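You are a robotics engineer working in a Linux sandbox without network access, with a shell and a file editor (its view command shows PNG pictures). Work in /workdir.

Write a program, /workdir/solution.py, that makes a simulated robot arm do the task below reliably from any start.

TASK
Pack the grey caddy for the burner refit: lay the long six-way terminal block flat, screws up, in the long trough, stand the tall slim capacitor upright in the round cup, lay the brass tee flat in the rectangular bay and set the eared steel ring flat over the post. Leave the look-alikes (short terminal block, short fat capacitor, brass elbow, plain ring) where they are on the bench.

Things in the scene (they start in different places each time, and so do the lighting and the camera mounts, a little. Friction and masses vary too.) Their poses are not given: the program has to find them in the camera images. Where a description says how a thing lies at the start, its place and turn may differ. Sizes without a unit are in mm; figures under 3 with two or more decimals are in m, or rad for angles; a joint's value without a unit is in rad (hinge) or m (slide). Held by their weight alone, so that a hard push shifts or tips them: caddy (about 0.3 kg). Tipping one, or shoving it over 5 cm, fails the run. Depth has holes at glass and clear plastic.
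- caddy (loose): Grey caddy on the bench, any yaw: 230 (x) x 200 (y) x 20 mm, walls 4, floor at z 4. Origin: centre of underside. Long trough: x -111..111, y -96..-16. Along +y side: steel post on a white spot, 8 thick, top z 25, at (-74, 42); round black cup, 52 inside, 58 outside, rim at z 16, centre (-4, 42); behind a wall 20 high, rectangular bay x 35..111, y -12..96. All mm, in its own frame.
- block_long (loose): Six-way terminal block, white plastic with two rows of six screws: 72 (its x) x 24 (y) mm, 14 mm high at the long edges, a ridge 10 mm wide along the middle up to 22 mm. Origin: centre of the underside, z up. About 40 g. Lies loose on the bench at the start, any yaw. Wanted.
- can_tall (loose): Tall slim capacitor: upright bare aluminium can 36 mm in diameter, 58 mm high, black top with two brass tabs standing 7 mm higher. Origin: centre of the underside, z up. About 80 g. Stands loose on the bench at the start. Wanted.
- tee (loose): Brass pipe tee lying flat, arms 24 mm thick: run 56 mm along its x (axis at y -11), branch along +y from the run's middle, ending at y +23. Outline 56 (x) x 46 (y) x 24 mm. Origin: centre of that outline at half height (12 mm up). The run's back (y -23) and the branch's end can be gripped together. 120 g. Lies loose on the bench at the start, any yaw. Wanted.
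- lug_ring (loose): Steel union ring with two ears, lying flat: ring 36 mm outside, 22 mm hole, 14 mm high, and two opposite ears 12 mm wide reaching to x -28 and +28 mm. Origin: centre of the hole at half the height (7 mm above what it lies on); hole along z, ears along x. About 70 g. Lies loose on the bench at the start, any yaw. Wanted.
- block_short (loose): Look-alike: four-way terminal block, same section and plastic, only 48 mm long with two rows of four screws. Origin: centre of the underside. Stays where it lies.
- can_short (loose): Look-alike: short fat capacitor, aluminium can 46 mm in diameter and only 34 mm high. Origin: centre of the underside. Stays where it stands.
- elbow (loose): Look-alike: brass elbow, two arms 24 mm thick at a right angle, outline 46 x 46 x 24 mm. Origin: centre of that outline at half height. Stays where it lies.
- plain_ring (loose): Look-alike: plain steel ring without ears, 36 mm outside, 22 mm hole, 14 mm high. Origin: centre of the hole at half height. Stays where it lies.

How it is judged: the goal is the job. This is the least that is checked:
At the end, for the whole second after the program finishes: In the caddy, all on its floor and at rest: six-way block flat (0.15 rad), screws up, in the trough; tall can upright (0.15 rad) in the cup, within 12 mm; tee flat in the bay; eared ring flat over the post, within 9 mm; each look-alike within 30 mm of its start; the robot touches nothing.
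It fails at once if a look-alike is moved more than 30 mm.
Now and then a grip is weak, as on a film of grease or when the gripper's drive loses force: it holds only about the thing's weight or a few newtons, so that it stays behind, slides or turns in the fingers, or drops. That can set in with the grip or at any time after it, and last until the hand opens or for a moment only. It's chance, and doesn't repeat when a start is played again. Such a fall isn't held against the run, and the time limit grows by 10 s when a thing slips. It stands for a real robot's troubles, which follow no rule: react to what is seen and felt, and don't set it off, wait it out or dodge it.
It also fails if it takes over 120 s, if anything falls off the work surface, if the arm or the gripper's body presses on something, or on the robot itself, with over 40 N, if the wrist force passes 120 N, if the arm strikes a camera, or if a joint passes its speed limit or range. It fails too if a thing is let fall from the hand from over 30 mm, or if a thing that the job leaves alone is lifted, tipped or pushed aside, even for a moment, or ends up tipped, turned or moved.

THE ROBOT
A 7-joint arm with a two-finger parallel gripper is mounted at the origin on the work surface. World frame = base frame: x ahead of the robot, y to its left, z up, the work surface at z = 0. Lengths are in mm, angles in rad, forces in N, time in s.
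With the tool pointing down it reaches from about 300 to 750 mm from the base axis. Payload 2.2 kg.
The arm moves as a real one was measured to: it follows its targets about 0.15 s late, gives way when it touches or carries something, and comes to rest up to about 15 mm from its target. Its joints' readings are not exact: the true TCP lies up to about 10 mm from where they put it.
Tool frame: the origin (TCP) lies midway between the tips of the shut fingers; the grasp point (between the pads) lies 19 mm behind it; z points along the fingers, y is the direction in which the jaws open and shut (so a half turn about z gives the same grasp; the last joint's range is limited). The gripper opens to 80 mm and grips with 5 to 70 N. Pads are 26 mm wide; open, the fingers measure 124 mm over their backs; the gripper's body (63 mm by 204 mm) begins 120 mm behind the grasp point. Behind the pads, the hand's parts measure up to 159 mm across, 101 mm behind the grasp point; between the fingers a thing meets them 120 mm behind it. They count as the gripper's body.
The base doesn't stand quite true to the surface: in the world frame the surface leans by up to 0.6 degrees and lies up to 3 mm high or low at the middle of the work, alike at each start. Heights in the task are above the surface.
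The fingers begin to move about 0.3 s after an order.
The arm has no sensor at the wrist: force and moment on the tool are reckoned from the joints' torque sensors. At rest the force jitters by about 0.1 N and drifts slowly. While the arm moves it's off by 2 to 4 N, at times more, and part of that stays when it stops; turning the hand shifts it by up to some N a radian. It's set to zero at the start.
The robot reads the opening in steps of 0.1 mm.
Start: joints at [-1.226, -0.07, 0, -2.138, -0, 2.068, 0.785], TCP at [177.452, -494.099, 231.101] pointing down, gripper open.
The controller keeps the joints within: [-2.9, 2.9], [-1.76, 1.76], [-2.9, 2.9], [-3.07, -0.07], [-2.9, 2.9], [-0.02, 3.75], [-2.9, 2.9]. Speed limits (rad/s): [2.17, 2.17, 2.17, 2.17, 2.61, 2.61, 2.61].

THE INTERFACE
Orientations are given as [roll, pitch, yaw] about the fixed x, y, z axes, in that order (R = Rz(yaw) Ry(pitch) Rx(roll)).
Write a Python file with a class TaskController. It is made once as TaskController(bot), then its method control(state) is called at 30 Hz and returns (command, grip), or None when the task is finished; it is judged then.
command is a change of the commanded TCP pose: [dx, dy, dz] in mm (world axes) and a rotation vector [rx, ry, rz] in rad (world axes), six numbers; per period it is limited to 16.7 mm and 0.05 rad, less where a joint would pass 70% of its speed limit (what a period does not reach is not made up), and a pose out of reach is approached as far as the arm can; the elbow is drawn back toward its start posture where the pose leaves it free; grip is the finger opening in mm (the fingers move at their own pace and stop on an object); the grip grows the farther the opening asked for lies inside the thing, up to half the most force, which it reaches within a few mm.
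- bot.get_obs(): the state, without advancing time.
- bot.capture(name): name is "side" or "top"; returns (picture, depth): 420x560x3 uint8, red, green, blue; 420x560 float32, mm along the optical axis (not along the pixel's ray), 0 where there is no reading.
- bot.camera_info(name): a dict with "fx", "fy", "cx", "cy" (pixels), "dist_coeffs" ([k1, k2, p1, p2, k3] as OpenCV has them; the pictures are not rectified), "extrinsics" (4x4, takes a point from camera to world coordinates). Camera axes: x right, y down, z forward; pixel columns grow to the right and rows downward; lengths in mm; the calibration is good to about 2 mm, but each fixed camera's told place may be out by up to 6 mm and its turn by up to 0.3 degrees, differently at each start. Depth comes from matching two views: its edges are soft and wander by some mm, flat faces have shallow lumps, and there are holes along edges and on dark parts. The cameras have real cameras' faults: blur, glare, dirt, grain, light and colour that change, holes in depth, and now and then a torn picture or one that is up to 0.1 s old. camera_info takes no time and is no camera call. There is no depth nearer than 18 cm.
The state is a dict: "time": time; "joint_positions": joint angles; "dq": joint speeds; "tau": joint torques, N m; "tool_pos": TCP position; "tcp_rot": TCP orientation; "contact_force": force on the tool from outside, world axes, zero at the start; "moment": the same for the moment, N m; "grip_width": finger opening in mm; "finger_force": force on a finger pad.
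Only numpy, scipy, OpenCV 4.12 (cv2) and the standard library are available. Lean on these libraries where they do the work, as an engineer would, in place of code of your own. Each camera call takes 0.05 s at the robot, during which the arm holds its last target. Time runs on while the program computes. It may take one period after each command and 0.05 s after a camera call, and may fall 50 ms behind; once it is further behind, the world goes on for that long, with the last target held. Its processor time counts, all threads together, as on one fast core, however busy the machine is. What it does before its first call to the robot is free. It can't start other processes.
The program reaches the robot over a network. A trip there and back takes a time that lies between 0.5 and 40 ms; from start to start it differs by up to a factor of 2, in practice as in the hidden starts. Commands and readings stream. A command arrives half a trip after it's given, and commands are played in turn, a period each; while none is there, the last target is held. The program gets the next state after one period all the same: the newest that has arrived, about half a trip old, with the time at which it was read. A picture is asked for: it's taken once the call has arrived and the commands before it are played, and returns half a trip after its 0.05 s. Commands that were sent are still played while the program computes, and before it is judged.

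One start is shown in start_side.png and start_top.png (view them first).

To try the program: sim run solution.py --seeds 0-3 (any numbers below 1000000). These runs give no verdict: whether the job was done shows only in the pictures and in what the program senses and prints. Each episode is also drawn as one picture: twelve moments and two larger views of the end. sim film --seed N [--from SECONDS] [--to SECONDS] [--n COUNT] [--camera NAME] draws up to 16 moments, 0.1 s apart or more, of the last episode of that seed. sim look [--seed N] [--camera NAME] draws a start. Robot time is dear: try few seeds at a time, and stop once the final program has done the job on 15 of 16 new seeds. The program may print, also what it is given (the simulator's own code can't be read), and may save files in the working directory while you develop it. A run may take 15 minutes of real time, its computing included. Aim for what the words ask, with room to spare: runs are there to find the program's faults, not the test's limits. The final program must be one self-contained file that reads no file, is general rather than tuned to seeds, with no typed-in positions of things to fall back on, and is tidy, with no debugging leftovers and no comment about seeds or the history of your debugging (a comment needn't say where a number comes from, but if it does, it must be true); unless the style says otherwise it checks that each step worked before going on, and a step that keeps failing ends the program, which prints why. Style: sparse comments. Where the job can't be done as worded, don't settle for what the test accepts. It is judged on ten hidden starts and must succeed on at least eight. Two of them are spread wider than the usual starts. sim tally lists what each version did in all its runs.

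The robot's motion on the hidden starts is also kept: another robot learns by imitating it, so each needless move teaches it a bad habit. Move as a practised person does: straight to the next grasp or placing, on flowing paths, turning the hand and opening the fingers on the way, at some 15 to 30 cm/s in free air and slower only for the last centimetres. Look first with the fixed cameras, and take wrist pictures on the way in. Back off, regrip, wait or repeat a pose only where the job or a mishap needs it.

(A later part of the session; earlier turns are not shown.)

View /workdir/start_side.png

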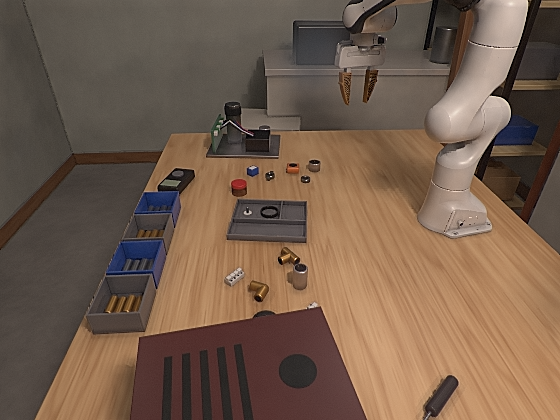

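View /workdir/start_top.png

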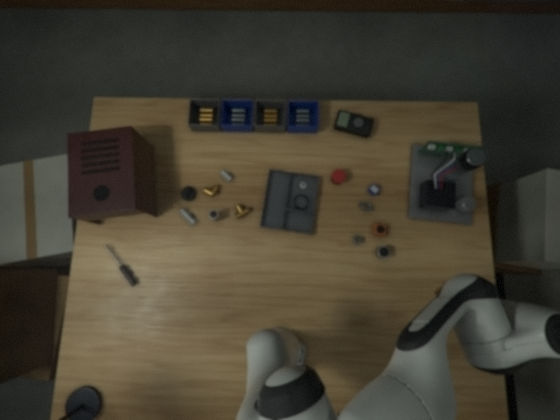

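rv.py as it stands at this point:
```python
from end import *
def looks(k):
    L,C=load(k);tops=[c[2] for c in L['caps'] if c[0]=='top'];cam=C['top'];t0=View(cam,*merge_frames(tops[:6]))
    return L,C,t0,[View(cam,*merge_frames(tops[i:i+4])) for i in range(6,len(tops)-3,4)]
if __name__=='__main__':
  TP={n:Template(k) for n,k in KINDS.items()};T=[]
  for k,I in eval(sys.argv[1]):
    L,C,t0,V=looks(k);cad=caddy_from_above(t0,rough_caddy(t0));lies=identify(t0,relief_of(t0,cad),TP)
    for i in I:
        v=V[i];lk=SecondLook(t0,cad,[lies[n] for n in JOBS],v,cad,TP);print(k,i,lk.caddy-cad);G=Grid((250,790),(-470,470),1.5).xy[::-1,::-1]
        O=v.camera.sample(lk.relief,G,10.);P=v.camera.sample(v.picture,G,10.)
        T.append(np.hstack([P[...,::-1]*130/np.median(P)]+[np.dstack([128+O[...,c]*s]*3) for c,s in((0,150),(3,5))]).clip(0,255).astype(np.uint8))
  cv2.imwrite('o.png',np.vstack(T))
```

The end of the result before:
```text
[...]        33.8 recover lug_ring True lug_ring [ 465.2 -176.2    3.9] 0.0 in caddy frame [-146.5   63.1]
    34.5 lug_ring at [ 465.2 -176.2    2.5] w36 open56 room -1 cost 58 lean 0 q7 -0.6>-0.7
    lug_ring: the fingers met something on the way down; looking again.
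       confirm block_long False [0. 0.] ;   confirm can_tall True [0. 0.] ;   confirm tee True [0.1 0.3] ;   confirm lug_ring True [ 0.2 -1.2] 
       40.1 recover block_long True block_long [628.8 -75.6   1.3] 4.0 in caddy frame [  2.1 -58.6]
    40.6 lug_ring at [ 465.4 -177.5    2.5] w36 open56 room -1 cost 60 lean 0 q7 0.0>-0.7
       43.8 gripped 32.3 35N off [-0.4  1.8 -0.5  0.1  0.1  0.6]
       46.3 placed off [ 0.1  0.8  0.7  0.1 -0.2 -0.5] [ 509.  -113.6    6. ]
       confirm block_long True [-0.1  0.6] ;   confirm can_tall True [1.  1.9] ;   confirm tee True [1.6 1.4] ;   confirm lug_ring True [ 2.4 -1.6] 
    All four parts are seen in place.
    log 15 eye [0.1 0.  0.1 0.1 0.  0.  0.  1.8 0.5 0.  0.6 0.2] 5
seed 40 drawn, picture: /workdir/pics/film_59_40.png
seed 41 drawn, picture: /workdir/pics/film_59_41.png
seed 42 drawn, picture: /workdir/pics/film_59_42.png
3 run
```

```bash
cd /workdir && export OMP_NUM_THREADS=1 OPENBLAS_NUM_THREADS=1 && cat tk.py; python3 tk.py 15 30 32 2; python3 tk.py 15 36.3 38 2;python3 rv.py "[(15,[0,1,2])]"
```

View /workdir/pics/film_59_42.png

```text
import pickle,numpy as np,sys
np.set_printoptions(suppress=True,precision=1,linewidth=170,floatmode='fixed')
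L=pickle.load(open(f'data/r{sys.argv[1]}.pkl','rb'))
for st,ref,h,e,tr,g,hold,*_ in L['ticks'][::int(sys.argv[4])]:
    if float(sys.argv[2])<=st['time']<=float(sys.argv[3]):print(f"{st['time']:.2f}",ref,h,e[3:]*100,tr[:3],st['contact_force'],g,f"{st['grip_width']:.1f} {st['finger_force']:.1f}")
30.05 [ 474.6 -184.5   19.3] [ 481.7 -185.6   39.0] [ 1.0  2.4 -0.0] [-1.5  0.7 -0.4] [-4.4  1.6 21.0] 56 55.9 10.4
30.12 [ 474.6 -184.5   19.2] [ 481.7 -185.7   39.1] [0.9 2.5 0.0] [-2.5  0.9 -1.6] [-3.8  1.8 20.1] 56 55.9 10.1
30.18 [ 474.6 -184.5   19.1] [ 481.7 -185.6   39.0] [0.8 2.5 0.0] [-3.5  1.1 -2.8] [-3.8  1.4 20.9] 56 55.9 10.4
30.25 [ 474.6 -184.5   19.1] [ 481.6 -185.6   38.9] [0.8 2.5 0.1] [-4.5  1.3 -3.9] [-3.7  1.3 22.4] 56 55.9 11.0
30.32 [ 474.6 -184.5   19.1] [ 481.5 -185.6   38.8] [0.7 2.5 0.1] [-5.5  1.4 -5.1] [-3.3  1.7 24.0] 56 55.9 11.9
30.38 [ 474.6 -184.5   19.0] [ 481.5 -185.6   38.7] [0.7 2.5 0.1] [-6.5  1.6 -6.3] [-3.2  1.9 25.3] 56 55.9 12.5
30.45 [ 474.6 -184.5   19.0] [ 481.4 -185.5   38.6] [0.6 2.4 0.1] [-7.5  1.7 -7.4] [-2.5  1.7 26.4] 56 55.9 13.1
30.52 [ 474.6 -184.5   19.0] [ 481.2 -185.4   38.5] [0.5 2.3 0.2] [-8.4  1.9 -8.6] [-1.9  1.2 26.4] 56 55.9 13.1
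30.58 [ 474.6 -184.5   19.0] [ 481.2 -185.4   38.5] [0.4 2.1 0.2] [-9.4  2.0 -9.8] [-1.8  1.3 27.9] 56 55.9 13.8
30.65 [ 474.6 -184.5   19.0] [ 481.1 -185.4   38.4] [0.3 2.0 0.2] [-10.4   2.1 -11.0] [-1.9  1.5 29.3] 56 55.9 14.3
30.72 [ 474.6 -184.5   19.0] [ 481.1 -185.4   38.4] [0.2 1.8 0.2] [-11.3   2.3 -12.1] [-2.0  1.3 31.0] 56 55.9 15.1
30.78 [ 474.6 -184.5   19.0] [ 481.1 -185.3   38.3] [0.2 1.8 0.2] [-12.3   2.4 -13.3] [-1.9  1.7 31.6] 56 55.9 15.5
30.85 [ 474.6 -184.5   19.0] [ 481.0 -185.4   38.2] [0.2 1.8 0.1] [-13.2   2.5 -14.5] [-1.7  1.9 32.5] 56 55.9 16.0
30.92 [ 474.6 -184.5   19.0] [ 480.9 -185.4   38.1] [ 0.3  1.7 -0.1] [-14.1   2.6 -15.7] [-1.7  2.3 33.3] 56 55.9 16.5
30.98 [ 474.6 -184.5   19.0] [ 480.8 -185.5   38.0] [ 0.4  1.7 -0.3] [-15.0   2.8 -16.8] [-1.4  2.5 34.3] 56 55.9 17.0
31.05 [ 474.6 -184.5   19.0] [ 480.8 -185.5   38.0] [ 0.4  1.7 -0.4] [-15.9   2.9 -18.0] [-1.4  2.3 35.6] 56 55.9 17.5
31.12 [ 474.6 -184.5   19.0] [ 480.7 -185.5   37.9] [ 0.3  1.7 -0.4] [-16.8   3.1 -19.2] [-1.3  2.4 36.6] 56 55.9 18.0
31.18 [ 474.6 -184.5   19.0] [ 480.7 -185.4   37.8] [ 0.3  1.7 -0.4] [-17.7   3.2 -20.4] [-1.3  2.5 37.6] 56 55.9 18.5
31.25 [ 474.6 -184.5   19.0] [ 480.6 -185.4   37.7] [ 0.3  1.7 -0.4] [-18.6   3.3 -21.5] [-1.1  2.5 38.6] 56 55.9 19.0
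31.32 [ 474.6 -184.5   16.3] [ 480.6 -185.4   37.7] [ 0.2  1.7 -0.4] [-19.5   3.5 -22.7] [-1.1  2.6 39.4] 56 55.9 19.5
31.38 [ 474.6 -184.5   12.7] [ 480.5 -185.4   37.6] [ 0.2  1.6 -0.4] [-20.3   3.6 -23.9] [-1.0  2.6 41.0] 56 55.9 20.2
31.45 [ 474.6 -184.5    9.7] [ 480.4 -185.4   37.2] [ 0.2  1.6 -0.5] [-21.2   3.7 -24.0] [-1.4  2.9 45.5] 56 55.9 22.6
31.52 [ 474.6 -184.5   37.9] [ 480.5 -185.4   37.0] [ 0.2  1.6 -0.5] [-22.1   3.9 -24.0] [-3.4  3.9 50.1] 56 55.9 24.9
31.58 [ 474.6 -184.5   42.3] [ 480.5 -185.4   36.9] [ 0.2  1.7 -0.4] [-22.9   4.0 -24.0] [-3.5  3.9 51.1] 56 55.9 25.3
31.65 [ 474.6 -184.5   50.3] [ 480.8 -185.6   37.8] [ 0.1  1.8 -0.4] [-23.8   4.2 -24.0] [-0.5  3.5 36.5] 56 55.9 18.3
31.72 [ 474.6 -184.5   61.9] [ 477.7 -184.8   39.7] [-0.0  0.8 -0.3] [-24.0   4.2 -24.0] [ 2.8 -0.8 17.3] 56 56.1 8.6
31.78 [ 474.5 -184.0   75.7] [ 470.1 -183.4   41.0] [-0.4 -1.7 -0.1] [-23.6   4.1 -23.9] [ 2.3 -1.9 10.6] 56 56.1 5.8
31.85 [ 473.7 -180.6   86.8] [ 462.2 -181.8   42.8] [-1.0 -4.1  0.3] [-22.5   3.8 -23.7] [ 0.5 -0.5  1.7] 56 56.1 1.3
31.92 [ 472.2 -174.0   95.6] [ 455.3 -179.9   45.5] [-1.5 -6.2  1.7] [-21.4   3.2 -23.5] [-1.3  0.4 -1.5] 56 55.9 0.0
31.98 [ 469.9 -164.0  102.9] [ 452.7 -178.4   50.5] [-1.7 -7.0  3.4] [-20.5   2.5 -23.1] [-1.7  0.1 -1.1] 56 55.9 0.0
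36.35 [ 465.2 -176.2   21.3] [ 471.5 -175.0   38.5] [ 0.5  1.4 -0.0] [-3.3  1.3 -1.7] [-1.8  1.9 13.1] 56 55.9 6.2
36.42 [ 465.2 -176.2   20.6] [ 471.7 -175.6   37.6] [ 0.5  1.5 -0.1] [-4.3  1.3 -2.7] [-2.8  2.8 17.5] 56 55.9 8.5
36.48 [ 465.2 -176.2   20.1] [ 471.7 -175.7   37.4] [ 0.5  1.6 -0.1] [-5.2  1.3 -3.9] [-2.4  3.0 19.4] 56 55.9 9.3
36.55 [ 465.2 -176.2   19.8] [ 471.6 -175.7   37.0] [ 0.5  1.8 -0.1] [-6.2  1.3 -5.1] [-2.3  3.3 21.5] 56 55.9 10.6
36.62 [ 465.2 -176.2   19.5] [ 471.7 -175.7   36.6] [ 0.5  1.9 -0.1] [-7.1  1.2 -6.3] [-2.8  3.7 24.0] 56 55.9 12.0
36.68 [ 465.2 -176.2   19.4] [ 471.6 -175.7   36.4] [ 0.5  2.0 -0.1] [-8.1  1.1 -7.4] [-2.7  3.6 25.1] 56 55.9 12.6
36.75 [ 465.2 -176.2   19.3] [ 471.5 -175.7   36.3] [ 0.4  2.0 -0.1] [-9.0  1.1 -8.6] [-2.4  3.7 25.5] 56 55.9 12.8
36.82 [ 465.2 -176.2   19.2] [ 471.5 -175.7   36.3] [ 0.4  2.0 -0.0] [-9.9  1.0 -9.8] [-2.2  3.8 26.1] 56 55.9 13.1
36.88 [ 465.2 -176.2   19.1] [ 471.4 -175.6   36.2] [ 0.3  2.0 -0.0] [-10.9   0.9 -11.0] [-1.9  3.7 26.6] 56 55.9 13.3
36.95 [ 465.2 -176.2   19.1] [ 471.3 -175.6   36.1] [ 0.3  2.0 -0.0] [-11.8   0.8 -12.1] [-1.6  3.9 27.8] 56 55.9 13.9
37.02 [ 465.2 -176.2   19.1] [ 471.2 -175.6   36.0] [0.3 2.0 0.0] [-12.7   0.7 -13.3] [-1.4  3.8 28.8] 56 55.9 14.4
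37.08 [ 465.2 -176.2   19.0] [ 471.2 -175.6   35.8] [0.3 2.0 0.0] [-13.5   0.6 -14.5] [-1.1  3.9 29.7] 56 55.9 14.9
37.15 [ 465.2 -176.2   19.0] [ 471.1 -175.5   35.7] [0.2 2.0 0.0] [-14.4   0.5 -15.7] [-1.0  4.0 30.8] 56 55.9 15.4
37.22 [ 465.2 -176.2   19.0] [ 471.1 -175.5   35.6] [0.2 2.0 0.1] [-15.3   0.4 -16.8] [-0.7  4.1 32.0] 56 55.9 15.9
37.28 [ 465.2 -176.2   19.0] [ 471.0 -175.5   35.5] [0.2 1.9 0.0] [-16.1   0.3 -18.0] [-0.4  4.2 33.0] 56 55.9 16.4
37.35 [ 465.2 -176.2   19.0] [ 470.9 -175.6   35.4] [ 0.2  1.9 -0.1] [-17.0   0.2 -19.2] [-0.5  4.5 33.8] 56 55.9 16.8
37.42 [ 465.2 -176.2   19.0] [ 470.8 -175.6   35.3] [ 0.3  1.9 -0.2] [-17.8   0.1 -20.3] [-0.2  4.8 35.4] 56 55.9 17.3
37.48 [ 465.2 -176.2   19.0] [ 470.7 -175.7   35.2] [ 0.3  1.8 -0.4] [-18.6   0.0 -21.5] [-0.3  5.1 36.3] 56 55.9 17.8
37.55 [ 465.2 -176.2   19.0] [ 470.6 -175.7   35.1] [ 0.3  1.8 -0.5] [-19.4  -0.0 -22.7] [ 0.2  4.8 36.6] 56 55.9 17.8
37.62 [ 465.2 -176.2   18.1] [ 470.5 -175.7   34.9] [ 0.3  1.7 -0.5] [-20.2  -0.1 -23.9] [ 0.4  4.8 38.3] 56 55.9 18.8
37.68 [ 465.2 -176.2   14.4] [ 470.5 -175.7   34.8] [ 0.2  1.7 -0.5] [-20.9  -0.2 -24.0] [ 0.4  4.7 39.0] 56 55.9 19.1
37.75 [ 465.2 -176.2   11.1] [ 470.4 -175.6   34.6] [ 0.2  1.7 -0.4] [-21.7  -0.3 -24.0] [ 0.2  5.0 41.6] 56 55.9 20.3
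37.82 [ 465.2 -176.2    8.3] [ 470.6 -175.7   34.2] [ 0.2  1.7 -0.4] [-22.5  -0.4 -24.0] [-1.5  6.1 46.2] 56 55.9 22.7
37.88 [ 465.2 -176.2   36.7] [ 470.8 -175.7   33.9] [ 0.1  1.7 -0.4] [-23.3  -0.4 -24.0] [-2.8  6.9 49.2] 56 55.9 24.2
37.95 [ 465.2 -176.2   42.9] [ 470.9 -175.8   34.0] [ 0.1  1.8 -0.3] [-24.0  -0.5 -24.0] [-3.1  7.3 47.1] 56 55.9 23.8
15 0 [0. 0. 0.]
15 1 [0. 0. 0.]
15 2 [0. 0. 0.]
```

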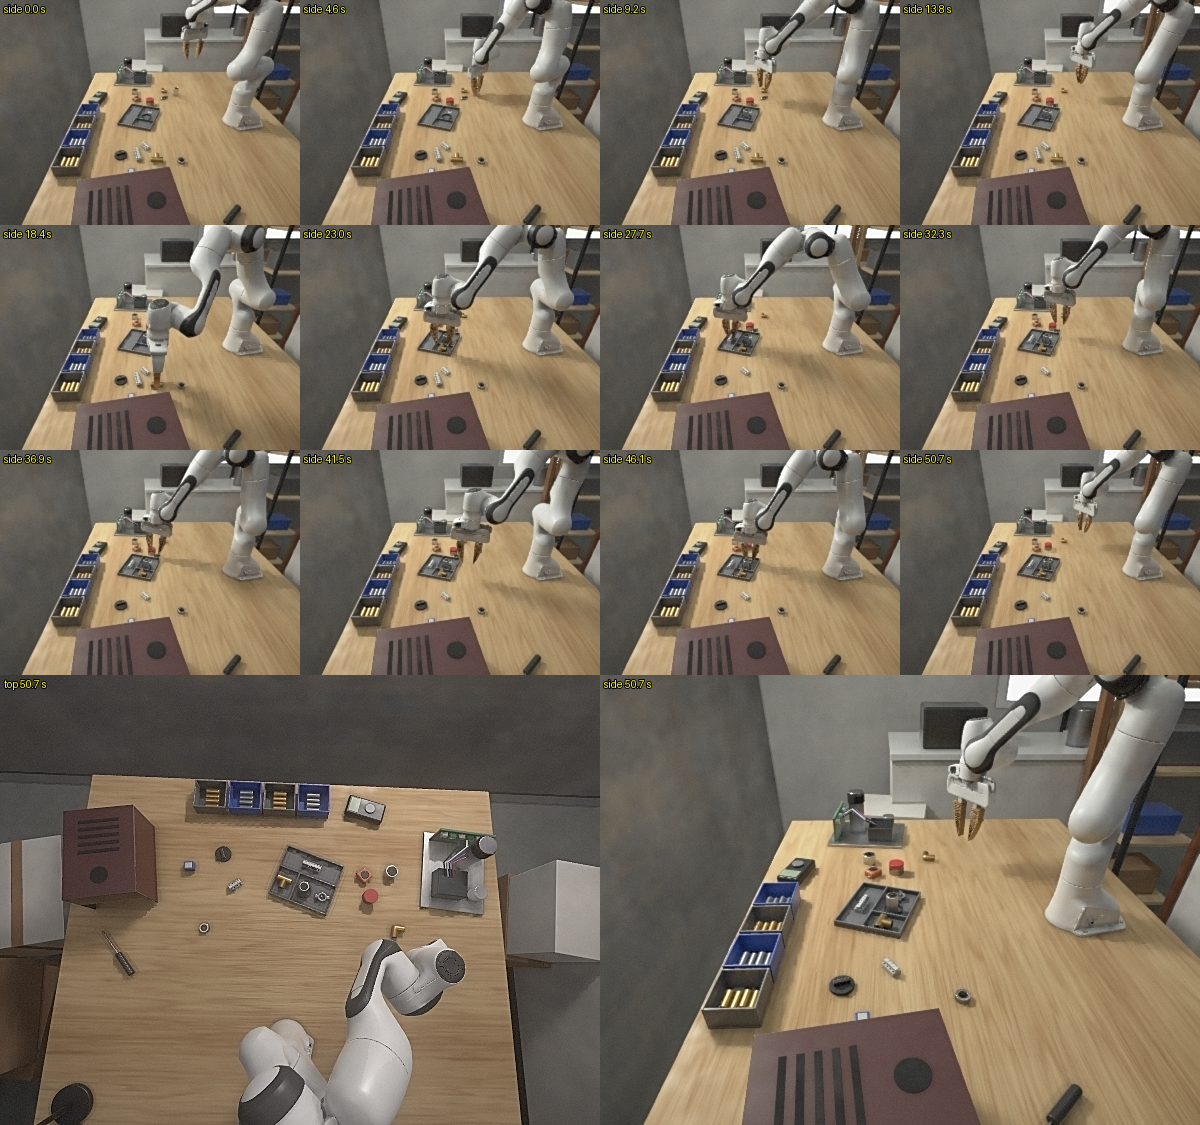

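```bash
cd /workdir && export OMP_NUM_THREADS=1 OPENBLAS_NUM_THREADS=1 && cat > rv4.py <<'P'
from rv import *
TP={n:Template(k) for n,k in KINDS.items()}
for k in (0,1,2,3,4,5,6,7,9,10,11,13,14,15):
  L,C,t0,V=looks(k);cad=L['caddy'];rel=relief_of(t0,cad);lies=identify(t0,rel,TP)
  P={n:Lie(n,L['parts'][n],4.) for n in JOBS}
  for v in (V if k==15 else V[-1:]):
    lk=SecondLook(t0,cad,[lies[n] for n in JOBS],v,cad,TP);o=''
    for n in JOBS:
        l,h,s=lk.examine(n,P[n].pose[:2],4+KINDS[n].level,[P[m] for m in JOBS if m!=n]);o+=f' | {n} {lk.sees(P[n])} h{h:.1f} s{s:.2f} d{np.linalg.norm(l.pose[:2]-P[n].pose[:2]):.1f}'
    print(k,o)
P
python3 rv4.py; python3 - <<'P'
import pickle,numpy as np
for k in (0,1,2,3,4,5,6,7,9,10,11,13,14):
    T=pickle.load(open(f'data/r{k}.pkl','rb'))['ticks']
    free=[t for t in T if abs(t[0]['grip_width']-t[5])<1.5 and not t[6]]
    fz=np.array([t[0]['contact_force'][2] for t in T]);from scipy.ndimage import median_filter
    d=fz[15:]-np.array([np.median(fz[i:i+15]) for i in range(len(fz)-15)]);hi=np.array([t[2][2]>45 for t in T])[15:]
    print(k,'max finger force while open %.1f'%max(t[0]['finger_force'] for t in free),'rise in air %.1f'%d[hi].max(),'fz',fz.min().round(1),fz.max().round(1))
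P
```

```text
0  | block_long True h14.0 s0.87 d2.0 | can_tall True h43.8 s0.68 d2.3 | tee True h15.8 s0.83 d0.7 | lug_ring True h8.4 s0.62 d3.6
1  | block_long True h14.1 s0.51 d3.6 | can_tall True h48.1 s0.49 d3.7 | tee True h16.7 s0.77 d2.8 | lug_ring True h6.5 s0.27 d3.6
2  | block_long True h14.0 s0.93 d1.4 | can_tall True h46.8 s0.47 d1.1 | tee True h15.8 s0.80 d3.5 | lug_ring True h1.2 s0.61 d40.7
3  | block_long True h13.8 s0.94 d4.2 | can_tall True h40.1 s0.49 d5.0 | tee True h15.5 s0.82 d5.0 | lug_ring True h8.0 s0.60 d2.1
4  | block_long True h12.1 s0.89 d2.4 | can_tall True h48.2 s0.54 d2.3 | tee True h17.9 s0.82 d2.7 | lug_ring True h8.8 s0.50 d4.0
5  | block_long True h13.4 s0.82 d2.3 | can_tall True h44.2 s0.70 d0.9 | tee True h17.1 s0.77 d0.4 | lug_ring True h6.7 s0.32 d0.4
6  | block_long True h11.9 s0.70 d0.5 | can_tall True h38.3 s0.59 d1.6 | tee True h16.5 s0.84 d6.4 | lug_ring True h7.4 s0.57 d2.3
7  | block_long True h13.1 s0.57 d4.8 | can_tall True h44.3 s0.57 d2.2 | tee True h16.0 s0.81 d0.2 | lug_ring True h6.6 s0.50 d2.2
9  | block_long True h14.8 s0.56 d0.2 | can_tall True h48.6 s0.69 d0.0 | tee True h16.6 s0.86 d0.0 | lug_ring True h7.3 s0.54 d0.1
10  | block_long True h12.5 s0.92 d0.3 | can_tall True h45.7 s0.54 d0.1 | tee True h18.1 s0.87 d0.2 | lug_ring True h7.3 s0.70 d0.1
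11  | block_long True h14.8 s0.72 d0.1 | can_tall True h42.2 s0.49 d0.0 | tee True h17.4 s0.81 d0.2 | lug_ring True h8.2 s0.57 d0.1
13  | block_long True h13.6 s0.89 d0.1 | can_tall True h49.1 s0.65 d0.0 | tee True h16.7 s0.88 d0.0 | lug_ring True h6.6 s0.60 d0.1
14  | block_long True h13.8 s0.75 d0.1 | can_tall True h48.4 s0.75 d0.0 | tee True h17.6 s0.90 d0.0 | lug_ring True h6.3 s0.66 d0.1
15  | block_long True h0.8 s0.06 d15.4 | can_tall True h44.1 s0.78 d2.2 | tee True h0.9 s0.23 d26.9 | lug_ring True h-0.1 s0.32 d4.5
15  | block_long True h7.7 s0.59 d13.4 | can_tall True h44.1 s0.71 d2.1 | tee True h16.6 s0.84 d2.5 | lug_ring True h0.6 s0.27 d4.7
15  | block_long True h7.8 s0.59 d13.8 | can_tall True h44.5 s0.72 d2.2 | tee True h16.9 s0.84 d2.4 | lug_ring True h0.6 s0.26 d4.8
15  | block_long True h14.3 s0.62 d0.3 | can_tall True h44.8 s0.70 d0.0 | tee True h16.8 s0.82 d0.2 | lug_ring True h7.3 s0.24 d0.3
0 max finger force while open 0.0 rise in air 3.5 fz -3.4 7.4
1 max finger force while open 0.0 rise in air 3.4 fz -3.5 4.8
2 max finger force while open 0.0 rise in air 3.1 fz -5.0 10.8
3 max finger force while open 0.0 rise in air 3.3 fz -3.6 4.1
4 max finger force while open 0.0 rise in air 3.3 fz -4.2 10.0
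5 max finger force while open 0.0 rise in air 2.4 fz -3.8 8.1
6 max finger force while open 0.0 rise in air 3.3 fz -4.4 9.5
7 max finger force while open 0.0 rise in air 3.1 fz -5.0 1.8
9 max finger force while open 0.0 rise in air 2.8 fz -3.5 4.6
10 max finger force while open 0.1 rise in air 3.1 fz -4.5 3.6
11 max finger force while open 0.1 rise in air 2.7 fz -4.0 8.7
13 max finger force while open 0.0 rise in air 2.6 fz -4.2 13.0
14 max finger force while open 0.0 rise in air 3.2 fz -4.3 4.0
```

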